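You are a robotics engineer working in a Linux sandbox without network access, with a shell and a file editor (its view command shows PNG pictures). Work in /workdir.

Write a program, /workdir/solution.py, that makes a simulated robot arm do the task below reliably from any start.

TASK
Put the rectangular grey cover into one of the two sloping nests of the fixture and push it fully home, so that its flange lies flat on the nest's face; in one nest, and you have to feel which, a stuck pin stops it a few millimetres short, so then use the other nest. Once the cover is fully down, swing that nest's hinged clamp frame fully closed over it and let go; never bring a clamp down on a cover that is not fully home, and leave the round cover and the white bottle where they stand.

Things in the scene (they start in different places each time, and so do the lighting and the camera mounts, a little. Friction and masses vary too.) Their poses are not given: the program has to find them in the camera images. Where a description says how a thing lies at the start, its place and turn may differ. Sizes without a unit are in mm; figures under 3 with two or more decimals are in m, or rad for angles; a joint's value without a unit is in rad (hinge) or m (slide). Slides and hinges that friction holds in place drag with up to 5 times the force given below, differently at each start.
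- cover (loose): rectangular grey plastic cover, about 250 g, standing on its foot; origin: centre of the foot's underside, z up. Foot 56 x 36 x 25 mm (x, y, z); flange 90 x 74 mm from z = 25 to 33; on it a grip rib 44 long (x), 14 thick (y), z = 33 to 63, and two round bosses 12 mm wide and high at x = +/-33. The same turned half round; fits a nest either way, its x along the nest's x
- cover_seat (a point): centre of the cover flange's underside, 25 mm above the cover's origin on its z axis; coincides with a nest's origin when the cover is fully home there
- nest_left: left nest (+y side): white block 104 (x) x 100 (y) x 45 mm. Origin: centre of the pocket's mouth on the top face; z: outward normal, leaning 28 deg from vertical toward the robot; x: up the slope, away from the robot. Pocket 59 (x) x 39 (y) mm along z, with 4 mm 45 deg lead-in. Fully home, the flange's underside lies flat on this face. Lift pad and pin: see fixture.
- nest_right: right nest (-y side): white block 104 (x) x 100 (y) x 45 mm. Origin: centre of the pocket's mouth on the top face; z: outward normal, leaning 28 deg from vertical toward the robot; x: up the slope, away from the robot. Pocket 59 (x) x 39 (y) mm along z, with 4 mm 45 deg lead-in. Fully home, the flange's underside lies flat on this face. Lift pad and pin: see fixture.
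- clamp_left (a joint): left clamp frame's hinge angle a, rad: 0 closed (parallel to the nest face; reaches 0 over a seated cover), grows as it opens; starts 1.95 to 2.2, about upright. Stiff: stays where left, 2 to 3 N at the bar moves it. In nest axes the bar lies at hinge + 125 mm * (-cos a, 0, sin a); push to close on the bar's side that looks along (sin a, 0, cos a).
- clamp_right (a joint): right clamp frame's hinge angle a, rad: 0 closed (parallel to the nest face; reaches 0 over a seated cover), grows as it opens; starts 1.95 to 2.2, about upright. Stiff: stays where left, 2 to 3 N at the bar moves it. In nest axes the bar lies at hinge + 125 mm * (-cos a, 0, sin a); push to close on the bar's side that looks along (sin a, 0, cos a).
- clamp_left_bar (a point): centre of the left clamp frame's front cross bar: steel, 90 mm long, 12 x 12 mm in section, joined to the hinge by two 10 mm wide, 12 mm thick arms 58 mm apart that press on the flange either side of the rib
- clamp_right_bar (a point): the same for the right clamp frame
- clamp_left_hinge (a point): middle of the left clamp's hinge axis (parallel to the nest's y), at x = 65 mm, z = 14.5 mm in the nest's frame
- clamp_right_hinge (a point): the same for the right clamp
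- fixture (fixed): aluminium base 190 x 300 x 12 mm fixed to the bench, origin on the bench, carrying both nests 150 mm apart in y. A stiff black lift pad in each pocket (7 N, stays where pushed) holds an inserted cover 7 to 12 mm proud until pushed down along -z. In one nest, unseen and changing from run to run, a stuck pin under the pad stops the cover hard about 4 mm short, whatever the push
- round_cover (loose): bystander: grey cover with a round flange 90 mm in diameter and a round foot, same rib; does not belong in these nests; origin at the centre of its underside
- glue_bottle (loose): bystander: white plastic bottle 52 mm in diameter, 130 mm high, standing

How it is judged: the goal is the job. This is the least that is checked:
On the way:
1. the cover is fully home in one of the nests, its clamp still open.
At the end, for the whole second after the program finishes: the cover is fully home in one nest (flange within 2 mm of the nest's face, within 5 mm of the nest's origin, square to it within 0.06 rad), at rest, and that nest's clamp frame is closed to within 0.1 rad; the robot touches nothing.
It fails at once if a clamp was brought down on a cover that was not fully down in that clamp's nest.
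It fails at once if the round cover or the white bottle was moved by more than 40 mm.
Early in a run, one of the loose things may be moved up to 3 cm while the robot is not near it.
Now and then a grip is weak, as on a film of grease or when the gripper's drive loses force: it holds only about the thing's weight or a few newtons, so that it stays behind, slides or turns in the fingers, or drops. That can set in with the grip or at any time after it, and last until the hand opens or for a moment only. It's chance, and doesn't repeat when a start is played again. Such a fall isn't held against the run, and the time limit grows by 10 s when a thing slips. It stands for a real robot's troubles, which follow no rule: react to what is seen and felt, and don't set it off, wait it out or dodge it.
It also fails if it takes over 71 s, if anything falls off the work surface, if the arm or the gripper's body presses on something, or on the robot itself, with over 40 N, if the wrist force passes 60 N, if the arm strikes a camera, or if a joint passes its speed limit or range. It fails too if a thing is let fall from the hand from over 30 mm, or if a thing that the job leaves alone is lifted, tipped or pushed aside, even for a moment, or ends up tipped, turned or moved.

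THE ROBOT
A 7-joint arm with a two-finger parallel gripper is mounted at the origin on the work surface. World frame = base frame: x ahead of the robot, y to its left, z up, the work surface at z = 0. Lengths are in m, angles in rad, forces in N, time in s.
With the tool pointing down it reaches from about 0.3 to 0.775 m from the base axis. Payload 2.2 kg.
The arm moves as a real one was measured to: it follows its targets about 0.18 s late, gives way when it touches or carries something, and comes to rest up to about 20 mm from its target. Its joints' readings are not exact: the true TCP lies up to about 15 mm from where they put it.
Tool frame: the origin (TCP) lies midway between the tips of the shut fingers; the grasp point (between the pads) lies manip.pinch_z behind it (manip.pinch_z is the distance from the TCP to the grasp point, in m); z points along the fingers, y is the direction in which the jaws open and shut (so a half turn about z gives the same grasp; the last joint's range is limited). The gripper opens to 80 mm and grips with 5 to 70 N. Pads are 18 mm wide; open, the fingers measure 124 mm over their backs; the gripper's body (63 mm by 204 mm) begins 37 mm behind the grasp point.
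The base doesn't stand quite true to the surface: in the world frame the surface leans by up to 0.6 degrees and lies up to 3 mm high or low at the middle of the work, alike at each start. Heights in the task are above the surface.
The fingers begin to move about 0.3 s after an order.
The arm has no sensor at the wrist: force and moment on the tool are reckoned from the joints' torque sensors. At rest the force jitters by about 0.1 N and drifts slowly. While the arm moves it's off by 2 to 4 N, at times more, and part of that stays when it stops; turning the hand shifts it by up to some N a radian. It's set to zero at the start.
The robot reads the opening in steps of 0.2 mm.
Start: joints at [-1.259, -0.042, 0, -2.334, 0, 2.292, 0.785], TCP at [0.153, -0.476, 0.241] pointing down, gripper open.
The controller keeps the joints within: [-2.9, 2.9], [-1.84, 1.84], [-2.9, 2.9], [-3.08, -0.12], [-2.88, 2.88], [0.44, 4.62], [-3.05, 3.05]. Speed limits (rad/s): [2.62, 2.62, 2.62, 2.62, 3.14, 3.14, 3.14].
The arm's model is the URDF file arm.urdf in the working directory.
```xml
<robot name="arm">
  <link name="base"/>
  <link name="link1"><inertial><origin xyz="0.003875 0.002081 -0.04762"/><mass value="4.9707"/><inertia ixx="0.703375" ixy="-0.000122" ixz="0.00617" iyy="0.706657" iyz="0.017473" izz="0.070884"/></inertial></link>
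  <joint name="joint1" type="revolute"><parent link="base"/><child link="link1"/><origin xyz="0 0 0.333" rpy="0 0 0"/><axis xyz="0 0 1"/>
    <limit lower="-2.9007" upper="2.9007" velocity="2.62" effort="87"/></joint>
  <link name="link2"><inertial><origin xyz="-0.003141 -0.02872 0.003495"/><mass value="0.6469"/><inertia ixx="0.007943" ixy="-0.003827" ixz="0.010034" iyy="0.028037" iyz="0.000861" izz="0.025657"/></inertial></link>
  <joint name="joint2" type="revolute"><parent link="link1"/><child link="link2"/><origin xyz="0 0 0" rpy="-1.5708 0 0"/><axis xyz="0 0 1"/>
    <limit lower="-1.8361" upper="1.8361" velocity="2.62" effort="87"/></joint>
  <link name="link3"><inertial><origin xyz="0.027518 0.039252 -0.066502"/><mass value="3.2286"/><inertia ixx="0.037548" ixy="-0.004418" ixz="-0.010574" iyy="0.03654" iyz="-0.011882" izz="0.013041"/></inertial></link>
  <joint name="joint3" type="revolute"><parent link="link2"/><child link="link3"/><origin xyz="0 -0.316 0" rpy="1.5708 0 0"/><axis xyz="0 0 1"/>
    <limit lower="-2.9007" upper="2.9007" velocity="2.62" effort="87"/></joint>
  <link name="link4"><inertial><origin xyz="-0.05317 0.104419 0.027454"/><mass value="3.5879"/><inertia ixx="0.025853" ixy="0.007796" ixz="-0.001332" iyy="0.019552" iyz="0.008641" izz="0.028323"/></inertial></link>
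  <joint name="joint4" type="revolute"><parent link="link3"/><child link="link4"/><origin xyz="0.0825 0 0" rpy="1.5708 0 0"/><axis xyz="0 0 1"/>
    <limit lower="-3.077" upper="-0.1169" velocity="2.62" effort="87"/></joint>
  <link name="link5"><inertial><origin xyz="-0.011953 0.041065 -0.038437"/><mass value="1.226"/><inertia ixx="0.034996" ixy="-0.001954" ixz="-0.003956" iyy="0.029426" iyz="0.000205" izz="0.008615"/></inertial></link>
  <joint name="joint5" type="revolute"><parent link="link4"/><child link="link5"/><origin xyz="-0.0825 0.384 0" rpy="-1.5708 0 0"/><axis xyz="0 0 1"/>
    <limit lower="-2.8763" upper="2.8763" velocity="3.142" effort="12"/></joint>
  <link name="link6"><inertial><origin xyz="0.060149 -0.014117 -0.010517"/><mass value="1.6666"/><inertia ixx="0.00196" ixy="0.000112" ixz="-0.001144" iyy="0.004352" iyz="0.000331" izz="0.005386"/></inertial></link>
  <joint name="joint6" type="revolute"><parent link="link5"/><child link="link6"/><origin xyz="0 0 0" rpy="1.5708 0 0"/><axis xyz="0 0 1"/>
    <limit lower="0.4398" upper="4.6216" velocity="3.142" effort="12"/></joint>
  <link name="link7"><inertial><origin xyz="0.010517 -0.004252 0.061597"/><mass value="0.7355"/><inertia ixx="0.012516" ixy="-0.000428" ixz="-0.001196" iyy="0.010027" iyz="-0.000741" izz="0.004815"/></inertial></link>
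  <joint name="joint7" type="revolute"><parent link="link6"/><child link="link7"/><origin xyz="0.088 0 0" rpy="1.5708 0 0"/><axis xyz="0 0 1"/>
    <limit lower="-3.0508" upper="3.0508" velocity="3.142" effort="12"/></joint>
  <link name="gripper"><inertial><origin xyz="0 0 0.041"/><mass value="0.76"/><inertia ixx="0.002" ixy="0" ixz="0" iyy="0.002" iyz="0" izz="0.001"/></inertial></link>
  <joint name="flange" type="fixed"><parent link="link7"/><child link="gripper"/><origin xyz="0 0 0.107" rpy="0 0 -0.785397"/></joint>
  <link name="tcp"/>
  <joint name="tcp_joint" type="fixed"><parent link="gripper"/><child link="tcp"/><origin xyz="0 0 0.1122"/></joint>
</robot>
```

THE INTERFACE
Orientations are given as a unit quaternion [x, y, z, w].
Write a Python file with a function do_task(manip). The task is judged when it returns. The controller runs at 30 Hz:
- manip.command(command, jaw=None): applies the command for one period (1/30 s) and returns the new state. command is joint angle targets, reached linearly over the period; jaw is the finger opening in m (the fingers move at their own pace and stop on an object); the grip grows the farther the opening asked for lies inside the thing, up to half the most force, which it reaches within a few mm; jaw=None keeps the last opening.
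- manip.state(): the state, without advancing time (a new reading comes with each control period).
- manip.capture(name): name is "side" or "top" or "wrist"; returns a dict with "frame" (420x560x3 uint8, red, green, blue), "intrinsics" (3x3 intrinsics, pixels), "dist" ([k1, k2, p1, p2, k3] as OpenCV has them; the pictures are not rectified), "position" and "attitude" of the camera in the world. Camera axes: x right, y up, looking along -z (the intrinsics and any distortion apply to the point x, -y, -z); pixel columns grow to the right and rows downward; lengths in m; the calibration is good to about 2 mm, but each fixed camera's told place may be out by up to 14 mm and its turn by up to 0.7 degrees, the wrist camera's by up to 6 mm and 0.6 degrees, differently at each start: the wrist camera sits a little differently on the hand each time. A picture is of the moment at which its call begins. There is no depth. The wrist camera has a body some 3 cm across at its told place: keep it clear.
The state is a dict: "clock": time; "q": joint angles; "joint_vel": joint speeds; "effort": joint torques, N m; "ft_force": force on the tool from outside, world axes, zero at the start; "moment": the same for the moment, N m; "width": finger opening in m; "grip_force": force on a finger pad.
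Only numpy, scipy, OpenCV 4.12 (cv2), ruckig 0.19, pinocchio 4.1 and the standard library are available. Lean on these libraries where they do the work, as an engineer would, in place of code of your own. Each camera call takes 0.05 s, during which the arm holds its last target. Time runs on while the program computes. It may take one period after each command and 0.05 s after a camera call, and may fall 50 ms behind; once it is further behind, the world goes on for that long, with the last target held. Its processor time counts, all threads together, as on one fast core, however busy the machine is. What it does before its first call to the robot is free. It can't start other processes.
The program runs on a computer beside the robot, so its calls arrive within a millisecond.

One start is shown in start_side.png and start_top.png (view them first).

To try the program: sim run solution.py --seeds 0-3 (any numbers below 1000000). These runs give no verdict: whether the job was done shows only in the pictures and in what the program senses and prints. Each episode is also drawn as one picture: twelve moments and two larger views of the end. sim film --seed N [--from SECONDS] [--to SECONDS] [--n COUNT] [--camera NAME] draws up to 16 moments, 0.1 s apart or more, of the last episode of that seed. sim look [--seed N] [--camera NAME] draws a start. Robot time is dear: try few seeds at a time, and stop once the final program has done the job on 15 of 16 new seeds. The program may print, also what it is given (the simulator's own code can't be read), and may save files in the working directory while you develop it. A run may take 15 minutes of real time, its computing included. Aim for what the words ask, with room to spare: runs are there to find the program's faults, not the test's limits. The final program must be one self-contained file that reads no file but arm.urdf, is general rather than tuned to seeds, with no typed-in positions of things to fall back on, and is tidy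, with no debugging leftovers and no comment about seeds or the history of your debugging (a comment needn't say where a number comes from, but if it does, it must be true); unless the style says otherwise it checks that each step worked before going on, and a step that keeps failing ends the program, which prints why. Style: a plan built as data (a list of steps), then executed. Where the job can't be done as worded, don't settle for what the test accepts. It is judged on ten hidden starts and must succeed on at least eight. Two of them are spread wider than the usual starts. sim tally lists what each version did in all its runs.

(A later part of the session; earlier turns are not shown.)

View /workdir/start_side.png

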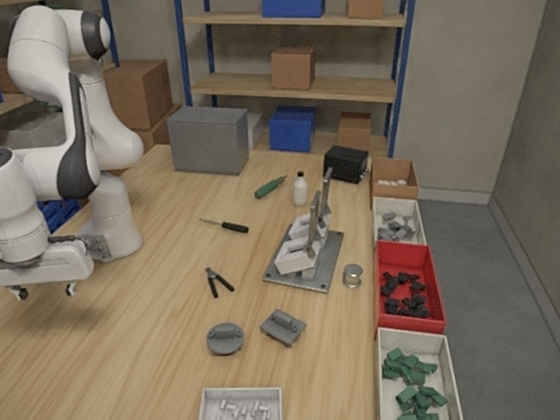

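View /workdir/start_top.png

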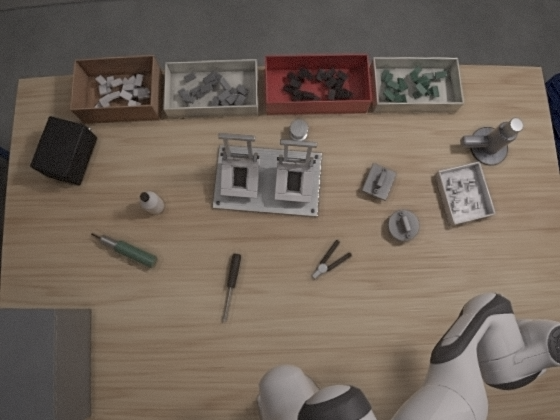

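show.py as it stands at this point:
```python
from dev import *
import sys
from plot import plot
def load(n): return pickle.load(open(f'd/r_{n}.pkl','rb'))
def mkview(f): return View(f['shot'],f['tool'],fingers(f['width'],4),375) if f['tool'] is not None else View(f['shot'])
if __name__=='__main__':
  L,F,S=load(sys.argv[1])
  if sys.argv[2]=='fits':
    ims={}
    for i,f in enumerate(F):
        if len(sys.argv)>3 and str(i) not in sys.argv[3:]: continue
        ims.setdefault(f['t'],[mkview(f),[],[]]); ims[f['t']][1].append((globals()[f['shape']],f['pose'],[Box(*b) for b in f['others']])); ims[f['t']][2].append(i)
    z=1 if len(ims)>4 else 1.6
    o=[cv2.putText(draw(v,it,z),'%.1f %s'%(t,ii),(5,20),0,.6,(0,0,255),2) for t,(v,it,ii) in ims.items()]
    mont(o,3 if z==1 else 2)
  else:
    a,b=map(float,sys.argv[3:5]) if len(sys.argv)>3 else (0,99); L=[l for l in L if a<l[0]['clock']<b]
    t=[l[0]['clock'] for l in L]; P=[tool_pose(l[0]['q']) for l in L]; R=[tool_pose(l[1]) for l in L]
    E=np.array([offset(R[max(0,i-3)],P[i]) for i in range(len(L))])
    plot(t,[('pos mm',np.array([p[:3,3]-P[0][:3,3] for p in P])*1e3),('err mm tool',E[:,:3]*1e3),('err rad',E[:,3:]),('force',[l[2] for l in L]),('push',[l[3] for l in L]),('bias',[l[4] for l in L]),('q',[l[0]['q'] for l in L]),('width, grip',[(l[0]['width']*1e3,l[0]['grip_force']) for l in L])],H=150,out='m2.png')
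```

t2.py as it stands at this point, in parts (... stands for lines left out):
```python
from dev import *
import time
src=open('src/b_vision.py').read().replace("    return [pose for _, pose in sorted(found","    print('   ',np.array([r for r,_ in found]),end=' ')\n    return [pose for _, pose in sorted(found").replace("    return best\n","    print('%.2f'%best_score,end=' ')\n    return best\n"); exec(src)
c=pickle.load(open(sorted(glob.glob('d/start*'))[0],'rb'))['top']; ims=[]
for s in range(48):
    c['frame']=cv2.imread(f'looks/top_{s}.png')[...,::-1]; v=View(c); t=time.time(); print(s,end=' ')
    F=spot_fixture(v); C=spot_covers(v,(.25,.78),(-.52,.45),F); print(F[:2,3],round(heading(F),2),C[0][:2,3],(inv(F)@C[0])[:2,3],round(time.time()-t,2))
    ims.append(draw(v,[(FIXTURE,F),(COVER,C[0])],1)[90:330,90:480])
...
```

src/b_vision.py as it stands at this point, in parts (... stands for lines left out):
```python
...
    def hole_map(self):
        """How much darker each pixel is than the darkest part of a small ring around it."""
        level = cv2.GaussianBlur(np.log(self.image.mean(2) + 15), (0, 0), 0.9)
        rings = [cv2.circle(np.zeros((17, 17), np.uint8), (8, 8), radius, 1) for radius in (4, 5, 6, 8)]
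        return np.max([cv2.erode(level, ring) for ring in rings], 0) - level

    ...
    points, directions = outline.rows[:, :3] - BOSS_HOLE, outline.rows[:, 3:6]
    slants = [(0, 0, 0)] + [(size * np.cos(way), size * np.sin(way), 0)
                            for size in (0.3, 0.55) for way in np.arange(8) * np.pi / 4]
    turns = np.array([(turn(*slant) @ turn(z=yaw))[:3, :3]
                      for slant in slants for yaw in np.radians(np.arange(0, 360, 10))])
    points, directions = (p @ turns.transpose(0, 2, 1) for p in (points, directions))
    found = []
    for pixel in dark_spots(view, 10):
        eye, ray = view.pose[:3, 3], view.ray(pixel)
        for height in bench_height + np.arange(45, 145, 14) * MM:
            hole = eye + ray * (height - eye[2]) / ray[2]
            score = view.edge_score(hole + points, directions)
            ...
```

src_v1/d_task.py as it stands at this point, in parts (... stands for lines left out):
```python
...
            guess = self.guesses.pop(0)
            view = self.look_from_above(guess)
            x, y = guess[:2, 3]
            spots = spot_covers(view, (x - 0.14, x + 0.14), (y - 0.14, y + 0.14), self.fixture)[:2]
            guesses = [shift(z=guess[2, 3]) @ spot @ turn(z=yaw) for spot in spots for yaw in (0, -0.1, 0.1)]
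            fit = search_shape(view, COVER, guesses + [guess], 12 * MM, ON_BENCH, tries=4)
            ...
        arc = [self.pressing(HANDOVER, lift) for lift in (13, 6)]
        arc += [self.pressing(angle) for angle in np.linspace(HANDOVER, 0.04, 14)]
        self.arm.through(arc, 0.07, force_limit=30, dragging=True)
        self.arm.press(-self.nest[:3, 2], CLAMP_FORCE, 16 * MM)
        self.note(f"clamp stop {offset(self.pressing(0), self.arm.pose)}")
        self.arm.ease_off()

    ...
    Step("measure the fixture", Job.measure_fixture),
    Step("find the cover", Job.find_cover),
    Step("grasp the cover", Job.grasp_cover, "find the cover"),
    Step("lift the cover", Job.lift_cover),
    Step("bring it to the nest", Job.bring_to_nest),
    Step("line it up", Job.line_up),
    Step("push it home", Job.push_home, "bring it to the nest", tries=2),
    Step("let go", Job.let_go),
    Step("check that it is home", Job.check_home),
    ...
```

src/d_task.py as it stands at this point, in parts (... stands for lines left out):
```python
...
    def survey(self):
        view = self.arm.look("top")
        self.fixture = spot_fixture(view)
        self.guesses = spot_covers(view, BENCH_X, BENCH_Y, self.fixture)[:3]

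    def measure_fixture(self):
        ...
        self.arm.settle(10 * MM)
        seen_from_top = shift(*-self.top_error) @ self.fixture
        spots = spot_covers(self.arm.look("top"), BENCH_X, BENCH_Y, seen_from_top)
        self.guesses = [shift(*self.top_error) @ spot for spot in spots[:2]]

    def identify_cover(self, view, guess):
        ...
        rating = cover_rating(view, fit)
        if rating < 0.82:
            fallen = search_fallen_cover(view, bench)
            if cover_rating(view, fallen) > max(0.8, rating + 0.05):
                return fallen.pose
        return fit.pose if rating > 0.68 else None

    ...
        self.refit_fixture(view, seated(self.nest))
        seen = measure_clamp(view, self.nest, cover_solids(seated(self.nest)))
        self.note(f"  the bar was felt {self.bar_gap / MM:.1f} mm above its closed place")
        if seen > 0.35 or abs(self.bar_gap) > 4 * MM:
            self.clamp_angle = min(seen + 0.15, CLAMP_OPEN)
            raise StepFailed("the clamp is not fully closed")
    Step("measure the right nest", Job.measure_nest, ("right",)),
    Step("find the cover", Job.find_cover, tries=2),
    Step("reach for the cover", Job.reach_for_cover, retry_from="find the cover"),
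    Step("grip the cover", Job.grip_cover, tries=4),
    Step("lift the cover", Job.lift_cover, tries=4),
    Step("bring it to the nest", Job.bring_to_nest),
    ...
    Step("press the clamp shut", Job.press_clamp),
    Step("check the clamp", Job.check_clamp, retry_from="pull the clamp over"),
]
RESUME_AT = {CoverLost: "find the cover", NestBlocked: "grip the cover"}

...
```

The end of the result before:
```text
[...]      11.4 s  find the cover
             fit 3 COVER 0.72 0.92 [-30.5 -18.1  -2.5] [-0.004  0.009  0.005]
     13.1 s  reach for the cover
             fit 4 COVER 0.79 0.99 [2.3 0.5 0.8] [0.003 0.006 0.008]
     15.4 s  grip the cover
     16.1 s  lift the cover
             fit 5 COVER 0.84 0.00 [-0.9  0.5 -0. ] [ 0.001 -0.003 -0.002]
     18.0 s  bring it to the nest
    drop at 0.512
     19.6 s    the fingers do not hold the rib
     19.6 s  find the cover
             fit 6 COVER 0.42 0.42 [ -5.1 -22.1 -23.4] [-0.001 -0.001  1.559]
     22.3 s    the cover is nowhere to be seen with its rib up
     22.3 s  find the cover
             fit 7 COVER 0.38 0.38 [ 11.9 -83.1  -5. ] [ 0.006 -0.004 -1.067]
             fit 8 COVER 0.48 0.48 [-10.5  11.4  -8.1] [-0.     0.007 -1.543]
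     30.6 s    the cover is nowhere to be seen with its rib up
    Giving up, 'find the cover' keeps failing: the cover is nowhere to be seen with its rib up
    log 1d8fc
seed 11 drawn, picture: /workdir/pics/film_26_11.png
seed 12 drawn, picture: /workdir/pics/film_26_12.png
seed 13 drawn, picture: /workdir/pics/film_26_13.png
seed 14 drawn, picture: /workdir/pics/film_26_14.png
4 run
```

```bash
cd /workdir; python - <<'E'
from show import *
o=[]
for n,ii in (('ccffe',(6,7,3)),('fb8c3',(6,7,9)),('2004c',(6,7,9)),('1d8fc',(6,7,8))):
    L,F,S=load(n)
    for i in ii: o.append(cv2.putText(draw(mkview(F[i]),[(COVER,F[i]['pose'])],1),n+' %d'%i,(5,20),0,.6,(0,0,255),2))
mont(o,3)
E
```

View /workdir/m.png

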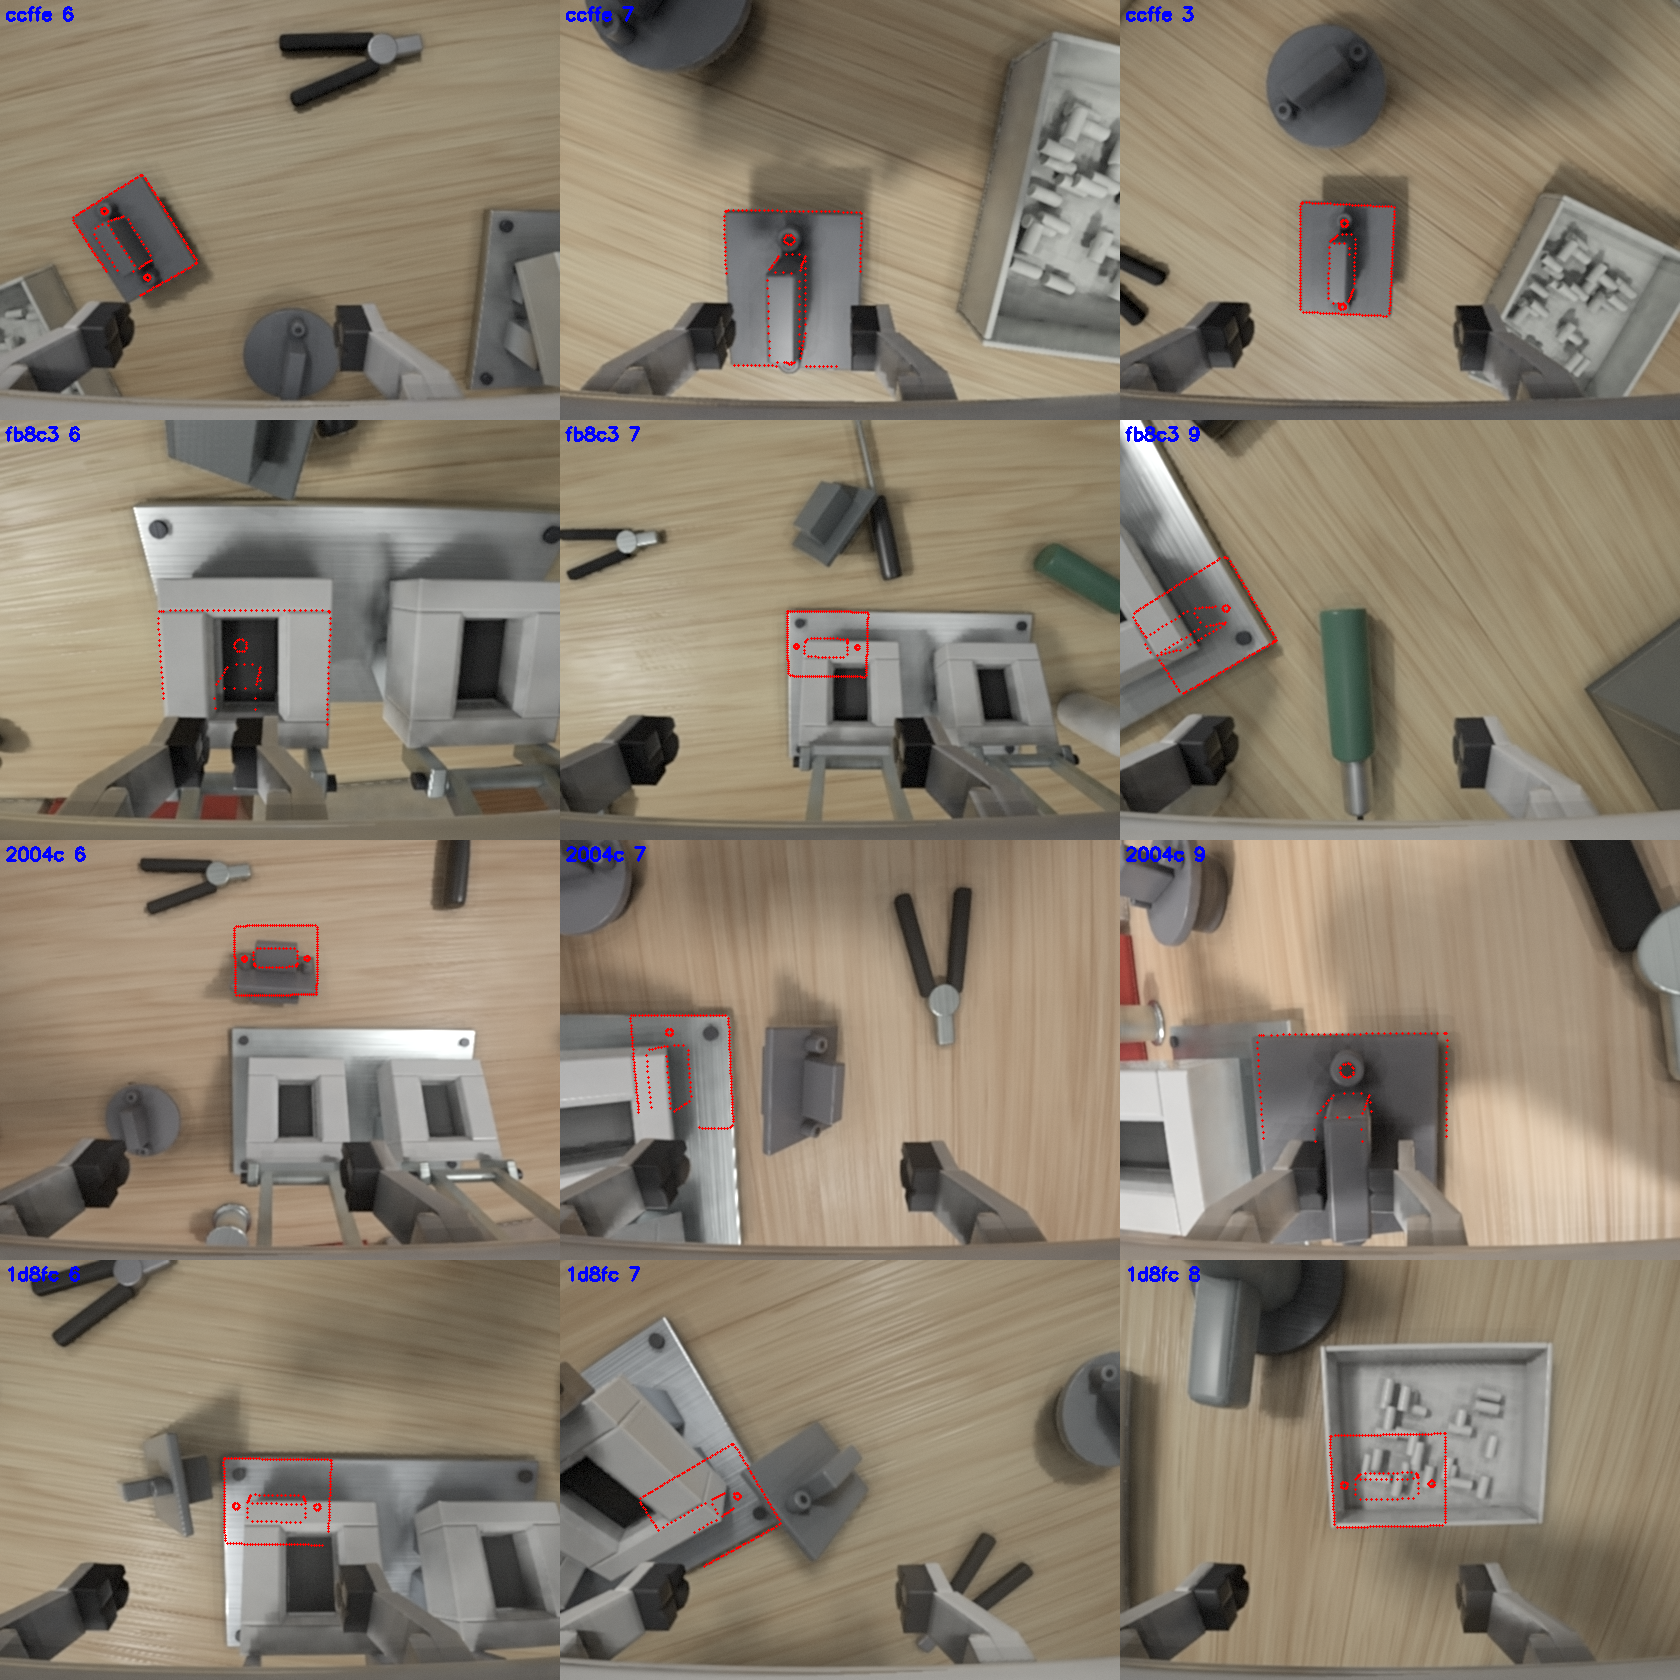

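```bash
cd /workdir; python - <<'E'
s=open('src/b_vision.py').read()
def rep(a,b):
    global s
    assert s.count(a)>=1,a
    s=s.replace(a,b)
rep('''    turns = np.array([(turn(*slant) @ turn(z=yaw))[:3, :3]
                      for slant in slants for yaw in np.radians(np.arange(0, 360, 10))])
''','''    slants += [(0.93, 0, 0), (-0.93, 0, 0), (0, 0.97, 0), (0, -0.97, 0)]    # on foot and flange
    turns = np.array([(turn(z=yaw) @ turn(*slant))[:3, :3]
                      for slant in slants for yaw in np.radians(np.arange(0, 360, 10))])
''')
rep("np.arange(45, 145, 14)","np.arange(17, 145, 14)")
rep("for radius in (4, 5, 6, 8)","for radius in (3, 4, 5, 6, 8)")
open('src/b_vision.py','w').write(s)
s=open('src/d_task.py').read()
rep("self.arm.press(-self.nest[:3, 2], CLAMP_FORCE, 16 * MM)\n        self.bar_gap = self.height_over_face() - BAR_TOP","firm = self.arm.press(-self.nest[:3, 2], CLAMP_FORCE, 16 * MM)\n        self.bar_gap = self.height_over_face() - BAR_TOP if firm else np.inf")
rep("abs(self.bar_gap) > 4 * MM","not -7 * MM < self.bar_gap < 3 * MM")
rep("for spot in spots[:2]]","for spot in spots[:1]]")
rep("self.fixture)[:3]","self.fixture)[:2]")
open('src/d_task.py','w').write(s)
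E
python - <<'E'
from show import *
o=[]
for n,ii in (('fb8c3',(7,)),('2004c',(6,7)),('1d8fc',(6,7))):
    L,F,S=load(n)
    for i in ii:
        v=mkview(F[i]); f=search_fallen_cover(v,F[0]['pose'][2,3]-NEST_HEIGHT); print(n,i,f.support,cover_rating(v,f),f.pose[:3,2],f.pose[:3,3]); o.append(draw(v,[(COVER,f.pose)],1))
for p in sorted(glob.glob('d/drop_*')):
    S,F,T=pickle.load(open(p,'rb')); _,shot,tool,w=S[0]; v=View(shot,tool,fingers(w,4),375); f=search_fallen_cover(v,F[2,3]-NEST_HEIGHT); print(p,f.support,cover_rating(v,f))
mont(o,3)
c=pickle.load(open(sorted(glob.glob('d/start*'))[0],'rb'))['top']; R=[]
for s in range(48):
    c['frame']=cv2.imread(f'looks/top_{s}.png')[...,::-1]; v=View(c); F=spot_fixture(v)
    P=PlanView(v,.128,(.42,.72),(.25,.48),.002); r=cv2.blur(P.brightness,(20,20))-cv2.blur(P.brightness,(7,7))
    r[apply(inv(F),P.points)[...,1]<.15]=0
    k=np.unravel_index(r.argmax(),r.shape); R.append((s,*(apply(inv(F),P.points[k])[:2]*1e3-[0,75]).round()))
print(np.array(sorted(R,key=lambda r:r[2])[:12]))
E
```

View /workdir/m.png

```text
fb8c3 7 0.654054054054054 0.754054054054054 [-0.423 -0.269  0.866] [ 0.571  0.301 -0.018]
2004c 6 0.46629213483146065 0.6662921348314607 [ 0.797 -0.249  0.55 ] [0.645 0.161 0.057]
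2004c 7 0.7580645161290323 0.9580645161290322 [-0.801  0.113  0.588] [ 0.474 -0.052  0.02 ]
1d8fc 6 0.5925925925925926 0.6925925925925925 [ 0.806 -0.098  0.584] [ 0.507 -0.027  0.062]
1d8fc 7 0.7309417040358744 0.8309417040358744 [ 0.232 -0.792  0.565] [ 0.451 -0.02   0.03 ]
d/drop_177.pkl 0.8914027149321267 1.0914027149321268
d/drop_311.pkl 0.47715736040609136 0.5771573604060913
d/drop_377.pkl 0.8571428571428571 0.9571428571428571
d/drop_512.pkl 0.7268518518518519 0.9268518518518518
d/drop_746.pkl 0.7457627118644068 0.9457627118644067
d/drop_875.pkl 0.8513513513513513 1.0513513513513513
d/drop_984.pkl 0.8588957055214724 1.0588957055214725
d/drop_989.pkl 0.7816091954022989 0.981609195402299
[[ 35. 225. 118.]
 [ 15.  20. 127.]
 [  4.   7. 132.]
 [ 44.  89. 132.]
 [ 27.  27. 147.]
 [ 43. 217. 149.]
 [ 12.  47. 152.]
 [ 18. -77. 154.]
 [  5.  55. 156.]
 [ 40.  94. 157.]
 [ 14.  84. 162.]
 [ 29. -90. 178.]]
```

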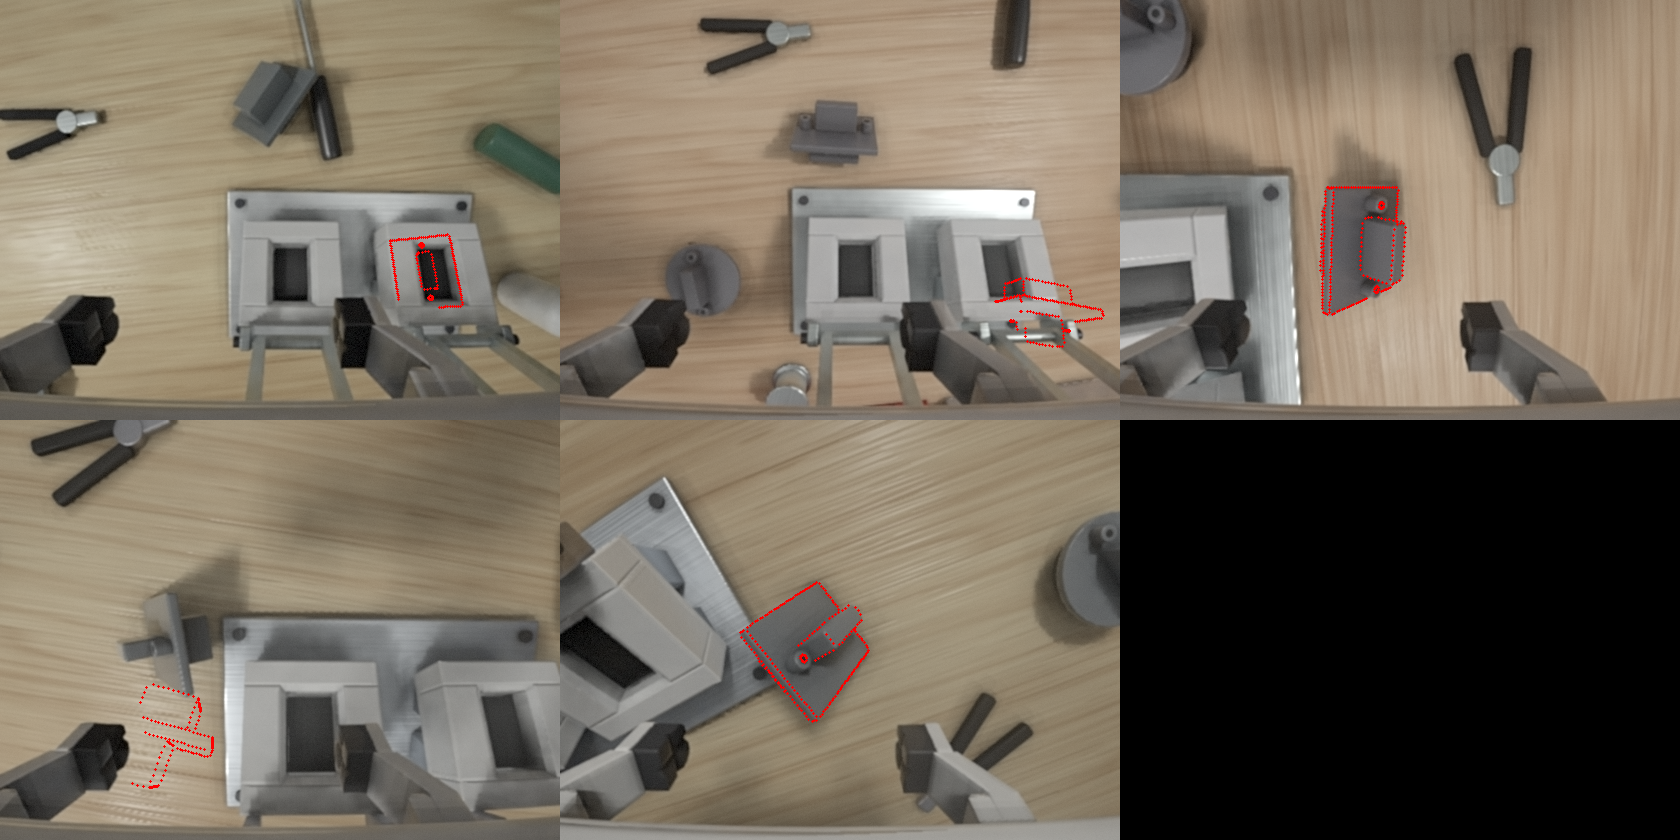

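```bash
cd /workdir; python - <<'E'
s=open('src/d_task.py').read()
def rep(a,b):
    global s
    assert s.count(a)>=1,a
    s=s.replace(a,b)
rep('''            if cover_rating(view, fallen) > max(0.8, rating + 0.05):
''','''            room = clearance([fallen.pose], [(0, 0, 50 * MM)], fixture_solids(self.fixture))[0]
            if room > 10 * MM and cover_rating(view, fallen) > max(0.8, rating + 0.05):
''')
open('src/d_task.py','w').write(s)
E
cat > mock.py <<'E'
import glob,sys,io,contextlib
for _p in sorted(glob.glob('src/*.py')): exec(open(_p).read())
np.set_printoptions(precision=2,suppress=True,linewidth=170)
DEV=DEV2=DEV3=DEV4=lambda *a:None
class M:
    def __init__(s): s.s=dict(clock=0,q=np.array([-1.259,-.042,0,-2.334,0,2.292,.785]),ft_force=np.zeros(3),width=.08,grip_force=35)
    def state(s): return s.s
    def command(s,q,jaw):
        a=W['job'].arm; j=W['job']; T=tool_pose(a.reference); w=s.s['width']; w+=np.clip(jaw-w,-.0033,.0033)
        if W['step'] in ('grip the cover','lift the cover','bring it to the nest','line it up','insert it'): w=max(w,.014)
        F=np.zeros(3); N=W['F']@nest_frame(j.side); z=apply(inv(N),T[:3,3])[2]
        if (W['step'].startswith('feel') and z<.002 and abs(apply(inv(N),T[:3,3])[0])<.02) or (W['step']=='push it home' and z<.01): F=N[:3,2]*20
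        W['v']=max(W['v'],(abs(a.reference-s.s['q'])/DT/MODEL.velocityLimit).max())
        lim=np.minimum(a.reference-MODEL.lowerPositionLimit,MODEL.upperPositionLimit-a.reference); W['lim']=min(W['lim'],(lim.min(),int(lim.argmin())+1,W['step']))
        W['n']+=1
        if W['n']%3==0:
            S=fixture_solids(W['F'])
            if 'clamp' in W['step']: del S[4 if j.side=='left' else 7]
            W['room']=min(W['room'],(round(float(clearance([T],HAND_POINTS,S)[0])*1e3),W['step']))
        s.s=dict(s.s,clock=s.s['clock']+DT,q=a.reference,width=w,ft_force=F); return s.s
class V: pass
def look(self,c='wrist'): v=V(); v.tool=self.pose; return v
Arm.look=look; Arm.press=lambda s,*a,**k:(s.wait(.9),True)[1]
spot_fixture=lambda v:W['F']; spot_covers=lambda *a:[W['C']]
def search_shape(v,sh,g,*a,**k): return Fit(W['F'] if sh is FIXTURE else g[0],.9)
fit_shape=lambda v,sh,p,*a,**k:Fit(p,.9); cover_rating=lambda *a:1.; measure_clamp=lambda *a:0
Job.height_over_face=lambda s:.02 if 'clamp' in W['step'] else (.012 if s.side==W['pin'] else .008)
_i=Job.__init__
def init(s,m): _i(s,m); W['job']=s
Job.__init__=init
def note(s,t):
    if t[0]!=' ': W['step']=t
    elif 'mm' not in t and 'home in' not in t: W['msg'].append(W['step']+':'+t)
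Job.note=note
_cg=Job.choose_grasp
def cg(s,c): g=_cg(s,c); W['g']=g; return g
Job.choose_grasp=cg
a,b=map(int,sys.argv[1:3]); TT=[]
for seed in range(a,b):
    r=np.random.default_rng(seed)
    F=shift(r.uniform(.41,.68),r.uniform(-.13,.23),.087)@turn(z=r.uniform(-.4,.35))
    while True:
        C=shift(r.uniform(.33,.71),r.uniform(-.47,-.1),0)@turn(z=r.uniform(0,6.3))
        if PLATE.moved(F).distance(apply(C,np.array(rectangle(45,37,6)+[(45,0,6),(-45,0,6),(0,37,6),(0,-37,6)])*MM)).min()>.008 and np.hypot(*C[:2,3])<.77: break
    W=dict(F=F,C=C,pin=['left','right'][seed%4>0],v=0,lim=(9,),n=0,room=(999,),msg=[],step='',g=None); m=M()
    with contextlib.redirect_stdout(io.StringIO()): do_task(m)
    TT.append(m.s['clock']); g=W['g']
    if W['msg'] or W['room'][0]<9 or W['lim'][0]<.07 or m.s['clock']>50 or W['v']>.68:
        print(seed,'F',F[:2,3],round(heading(F),2),'C',(inv(F)@C)[:2,3],C[:2,3],'t %.1f v %.2f'%(m.s['clock'],W['v']),'lim %.2f j%d %s'%W['lim'],W['room'],W['msg'],g and (g.pitch,g.aside,g.roll,g.height))
print('time',np.percentile(TT,[50,90,100]))
E
for i in 0 1 2 3; do python mock.py $((i*50)) $((i*50+50)) > mock$i.txt 2>&1 & done; wait; cat mock?.txt
```

```text
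3 F [ 0.43 -0.04] 0.2 C [ 0.04 -0.41] [ 0.55 -0.44] t 45.4 v 0.86 lim 0.06 j4 press the clamp shut (13, "feel the left nest's face") [] (np.float64(0.20943951023931956), 0.0, 0, 0.041)
11 F [0.44 0.05] 0.05 C [-0.13 -0.46] [ 0.34 -0.42] t 42.9 v 0.64 lim 0.07 j4 measure the fixture (13, "feel the left nest's face") [] (np.float64(0.20943951023931956), 0.0, 0, 0.041)
12 F [0.48 0.21] -0.26 C [ 0.06 -0.55] [ 0.4  -0.34] t 36.0 v 0.60 lim 0.07 j4 measure the fixture (13, "feel the left nest's face") [] (np.float64(0.20943951023931956), 0.0, 0, 0.041)
20 F [0.49 0.04] -0.31 C [ 0.15 -0.32] [ 0.53 -0.32] t 35.7 v 0.66 lim 0.06 j4 bring it to the nest (13, "feel the left nest's face") [] (np.float64(0.20943951023931956), 0.0, 0, 0.041)
29 F [0.42 0.05] -0.01 C [ 0.01 -0.47] [ 0.43 -0.42] t 43.8 v 0.76 lim 0.06 j4 measure the fixture (13, "feel the left nest's face") [] (np.float64(0.20943951023931956), 0.0, 0, 0.041)
32 F [0.45 0.08] -0.12 C [ 0.03 -0.29] [ 0.45 -0.22] t 34.9 v 0.65 lim 0.07 j4 measure the fixture (13, "feel the left nest's face") [] (np.float64(0.20943951023931956), 0.0, 0, 0.041)
34 F [0.41 0.18] -0.22 C [ 0.27 -0.43] [ 0.58 -0.29] t 49.6 v 1.11 lim -0.11 j4 find the cover (10, 'find the cover') [] (np.float64(0.20943951023931956), 0.0, 0, 0.041)
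35 F [0.5  0.04] 0.3 C [ 0.1  -0.25] [ 0.67 -0.17] t 43.8 v 0.63 lim 0.14 j7 find the cover (3, 'bring it to the nest') [] (np.float64(0.20943951023931956), 0.0, 0, 0.041)
36 F [0.46 0.01] 0.27 C [-0.04 -0.23] [ 0.48 -0.22] t 37.3 v 1.02 lim 0.10 j7 pull the clamp over (13, "feel the left nest's face") [] (np.float64(0.20943951023931956), 0.0, 0.12, 0.041)
46 F [ 0.65 -0.1 ] -0.2 C [ 0.04 -0.34] [ 0.62 -0.45] t 42.5 v 0.61 lim 0.50 j4 measure the fixture (6, 'bring it to the nest') [] (np.float64(0.20943951023931956), 0.0, 0, 0.041)
time [42.2 43.2 49.6]
53 F [0.41 0.13] -0.15 C [ 0.28 -0.3 ] [ 0.64 -0.21] t 49.9 v 0.89 lim -0.09 j4 find the cover (13, "feel the left nest's face") [] (np.float64(0.20943951023931956), 0.0, 0, 0.041)
54 F [0.47 0.06] -0.34 C [ 0.24 -0.44] [ 0.55 -0.44] t 44.8 v 0.89 lim 0.06 j4 find the cover (13, "feel the left nest's face") [] (np.float64(0.20943951023931956), 0.0, 0, 0.041)
58 F [0.49 0.19] -0.22 C [-0.01 -0.35] [ 0.41 -0.16] t 42.5 v 0.65 lim 0.06 j4 find the cover (13, "feel the left nest's face") [] (np.float64(0.20943951023931956), 0.0, 0, 0.041)
60 F [ 0.5  -0.12] -0.36 C [0.21 0.04] [ 0.71 -0.15] t 37.6 v 0.70 lim 0.08 j7 find the cover (9, 'find the cover') [] (np.float64(0.20943951023931956), 0.0, 0, 0.041)
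65 F [0.42 0.06] -0.12 C [ 0.07 -0.51] [ 0.44 -0.45] t 44.6 v 0.67 lim 0.03 j4 find the cover (12, 'bring it to the nest') [] (np.float64(0.20943951023931956), 0.0, 0, 0.041)
71 F [0.48 0.06] 0.17 C [ 0.01 -0.46] [ 0.57 -0.39] t 43.7 v 0.60 lim 0.11 j4 measure the fixture (6, 'bring it to the nest') [] (np.float64(0.20943951023931956), 0.0, 0, 0.041)
73 F [ 0.54 -0.02] -0.2 C [ 0.14 -0.4 ] [ 0.6  -0.44] t 43.1 v 0.60 lim 0.27 j4 measure the fixture (2, 'bring it to the nest') [] (np.float64(0.20943951023931956), 0.0, 0, 0.041)
78 F [0.52 0.2 ] -0.01 C [ 0.13 -0.53] [ 0.65 -0.33] t 43.7 v 0.63 lim 0.12 j4 measure the fixture (7, 'bring it to the nest') [] (np.float64(0.20943951023931956), 0.0, 0, 0.041)
85 F [0.42 0.04] -0.05 C [ 0.01 -0.26] [ 0.42 -0.22] t 43.8 v 0.66 lim 0.03 j4 find the cover (6, 'bring it to the nest') [] (np.float64(0.20943951023931956), 0.0, 0, 0.041)
88 F [0.47 0.12] 0.12 C [ 0.08 -0.36] [ 0.59 -0.22] t 35.8 v 0.61 lim 0.07 j4 measure the fixture (7, 'bring it to the nest') [] (np.float64(0.20943951023931956), 0.0, 0, 0.041)
91 F [0.49 0.2 ] 0.21 C [-0.12 -0.34] [ 0.44 -0.16] t 42.0 v 0.62 lim 0.07 j4 measure the fixture (13, "feel the left nest's face") [] (np.float64(0.20943951023931956), 0.0, 0, 0.041)
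94 F [0.47 0.15] 0.14 C [-0.2  -0.48] [ 0.35 -0.35] t 42.8 v 0.65 lim 0.07 j4 measure the fixture (13, "feel the left nest's face") [] (np.float64(0.20943951023931956), 0.0, 0, 0.041)
time [42.47 43.74 49.87]
100 F [0.64 0.08] -0.18 C [-0.25 -0.24] [ 0.35 -0.11] t 35.5 v 1.12 lim 0.08 j7 lift the cover (13, "feel the left nest's face") [] (np.float64(0.20943951023931956), 0.0, 0, 0.041)
102 F [0.45 0.08] 0.22 C [-0.07 -0.29] [ 0.44 -0.22] t 42.1 v 0.60 lim 0.07 j4 measure the fixture (13, "feel the left nest's face") [] (np.float64(0.20943951023931956), 0.0, 0, 0.041)
107 F [0.59 0.04] -0.02 C [ 0.03 -0.33] [ 0.61 -0.29] t 42.5 v 0.60 lim 0.29 j4 measure the fixture (7, 'bring it to the nest') [] (np.float64(0.20943951023931956), 0.0, 0, 0.041)
111 F [ 0.45 -0.07] -0.02 C [ 0.18 -0.04] [ 0.63 -0.11] t 45.4 v 0.71 lim 0.10 j7 bring it to the nest (13, "feel the left nest's face") [] (np.float64(0.20943951023931956), 0.0, -0.24, 0.041)
112 F [0.44 0.17] 0.2 C [-0.22 -0.58] [ 0.34 -0.44] t 36.7 v 0.63 lim 0.06 j4 measure the fixture (13, "feel the left nest's face") [] (np.float64(0.20943951023931956), 0.0, 0, 0.041)
113 F [ 0.43 -0.08] -0.29 C [ 0.19 -0.18] [ 0.56 -0.3 ] t 47.6 v 1.05 lim 0.08 j7 bring it to the nest (13, "feel the left nest's face") [] (np.float64(0.20943951023931956), 0.0, 0, 0.041)
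116 F [0.46 0.19] 0.32 C [ 0.08 -0.52] [ 0.69 -0.28] t 36.6 v 0.67 lim 0.07 j4 measure the fixture (10, 'bring it to the nest') [] (np.float64(0.20943951023931956), 0.0, 0, 0.041)
126 F [0.41 0.21] -0.35 C [ 0.33 -0.23] [ 0.64 -0.12] t 47.6 v 0.86 lim 0.04 j4 measure the fixture (13, "feel the left nest's face") [] (np.float64(0.20943951023931956), 0.0, 0, 0.041)
127 F [ 0.43 -0.05] -0.18 C [ 0.3  -0.25] [ 0.68 -0.35] t 44.4 v 0.62 lim 0.07 j4 bring it to the nest (13, "feel the left nest's face") [] (np.float64(0.20943951023931956), 0.0, 0, 0.041)
132 F [0.45 0.16] 0.16 C [ 0.16 -0.35] [ 0.67 -0.16] t 36.5 v 0.66 lim 0.07 j4 measure the fixture (13, "feel the left nest's face") [] (np.float64(0.20943951023931956), 0.0, 0, 0.041)
142 F [ 0.42 -0.09] 0.09 C [ 0.27 -0.12] [ 0.7  -0.18] t 10.9 v 0.60 lim 0.14 j4 measure the fixture (13, "feel the left nest's face") ["feel the left nest's face:  a pose on the way is out of reach", "feel the left nest's face:  a pose on the way is out of reach", "feel the left nest's face:  a pose on the way is out of reach"] None
time [42.05 43.93 47.63]
150 F [0.41 0.21] 0.19 C [-0.03 -0.42] [ 0.46 -0.22] t 43.9 v 0.89 lim 0.06 j4 measure the fixture (13, "feel the left nest's face") [] (np.float64(0.20943951023931956), 0.0, 0, 0.041)
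157 F [0.48 0.18] -0.1 C [-0.02 -0.53] [ 0.4  -0.35] t 42.9 v 0.58 lim 0.07 j4 measure the fixture (13, "feel the left nest's face") [] (np.float64(0.20943951023931956), 0.0, 0, 0.041)
162 F [ 0.43 -0.05] 0.08 C [-0.04 -0.34] [ 0.42 -0.39] t 46.1 v 0.88 lim 0.06 j4 press the clamp shut (7, 'bring it to the nest') [] (np.float64(0.20943951023931956), 0.0, 0, 0.041)
164 F [ 0.43 -0.  ] -0.13 C [ 0.01 -0.41] [ 0.39 -0.41] t 35.3 v 0.65 lim 0.07 j4 press the clamp shut (13, "feel the left nest's face") [] (np.float64(0.20943951023931956), 0.0, 0, 0.041)
167 F [0.44 0.1 ] 0.03 C [-0.06 -0.28] [ 0.39 -0.18] t 42.5 v 0.70 lim 0.06 j4 measure the fixture (2, 'bring it to the nest') [] (np.float64(0.20943951023931956), 0.0, 0, 0.041)
168 F [ 0.48 -0.12] 0.21 C [-0.15 -0.14] [ 0.37 -0.29] t 36.7 v 0.98 lim 0.09 j7 pull the clamp over (13, "feel the left nest's face") [] (np.float64(0.20943951023931956), 0.0, 0, 0.041)
171 F [0.44 0.14] 0.01 C [-0.01 -0.31] [ 0.43 -0.17] t 42.6 v 0.71 lim 0.06 j4 measure the fixture (13, "feel the left nest's face") [] (np.float64(0.20943951023931956), 0.0, 0, 0.041)
172 F [0.46 0.2 ] 0.04 C [-0.03 -0.5 ] [ 0.45 -0.29] t 35.9 v 0.71 lim 0.06 j4 measure the fixture (13, "feel the left nest's face") [] (np.float64(0.20943951023931956), 0.0, 0, 0.041)
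173 F [0.43 0.05] -0.19 C [ 0.16 -0.37] [ 0.52 -0.35] t 46.7 v 0.83 lim 0.05 j4 bring it to the nest (13, "feel the left nest's face") [] (np.float64(0.20943951023931956), 0.0, 0, 0.041)
182 F [ 0.45 -0.02] -0.04 C [ 0.11 -0.36] [ 0.55 -0.38] t 43.4 v 0.60 lim 0.10 j4 measure the fixture (8, 'bring it to the nest') [] (np.float64(0.20943951023931956), 0.0, 0, 0.041)
184 F [0.41 0.08] 0.26 C [ 0.12 -0.29] [ 0.6  -0.17] t 39.5 v 0.80 lim 0.06 j4 measure the fixture (13, "feel the left nest's face") [] (np.float64(0.20943951023931956), 0.0, 0, 0.041)
185 F [0.47 0.06] -0.13 C [ 0.06 -0.41] [ 0.48 -0.35] t 42.9 v 0.61 lim 0.08 j4 measure the fixture (8, 'bring it to the nest') [] (np.float64(0.20943951023931956), 0.0, 0, 0.041)
187 F [ 0.48 -0.  ] -0.02 C [ 0.12 -0.41] [ 0.59 -0.41] t 43.8 v 0.75 lim 0.08 j7 find the cover (13, "feel the left nest's face") [] (np.float64(0.20943951023931956), 0.0, 0, 0.041)
188 F [0.44 0.13] 0.23 C [ 0.05 -0.35] [ 0.56 -0.2 ] t 36.0 v 0.70 lim 0.05 j4 measure the fixture (13, "feel the left nest's face") [] (np.float64(0.20943951023931956), 0.0, 0, 0.041)
190 F [ 0.55 -0.1 ] 0.34 C [-0.1  -0.31] [ 0.56 -0.43] t 43.9 v 0.91 lim 0.08 j7 pull the clamp over (13, "feel the left nest's face") [] (np.float64(0.20943951023931956), 0.0, 0, 0.041)
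195 F [ 0.42 -0.1 ] 0.19 C [ 0.11 -0.26] [ 0.57 -0.33] t 46.0 v 0.69 lim 0.07 j4 press the clamp shut (13, "feel the left nest's face") [] (np.float64(0.20943951023931956), 0.0, 0, 0.041)
time [42.45 43.84 46.67]
```

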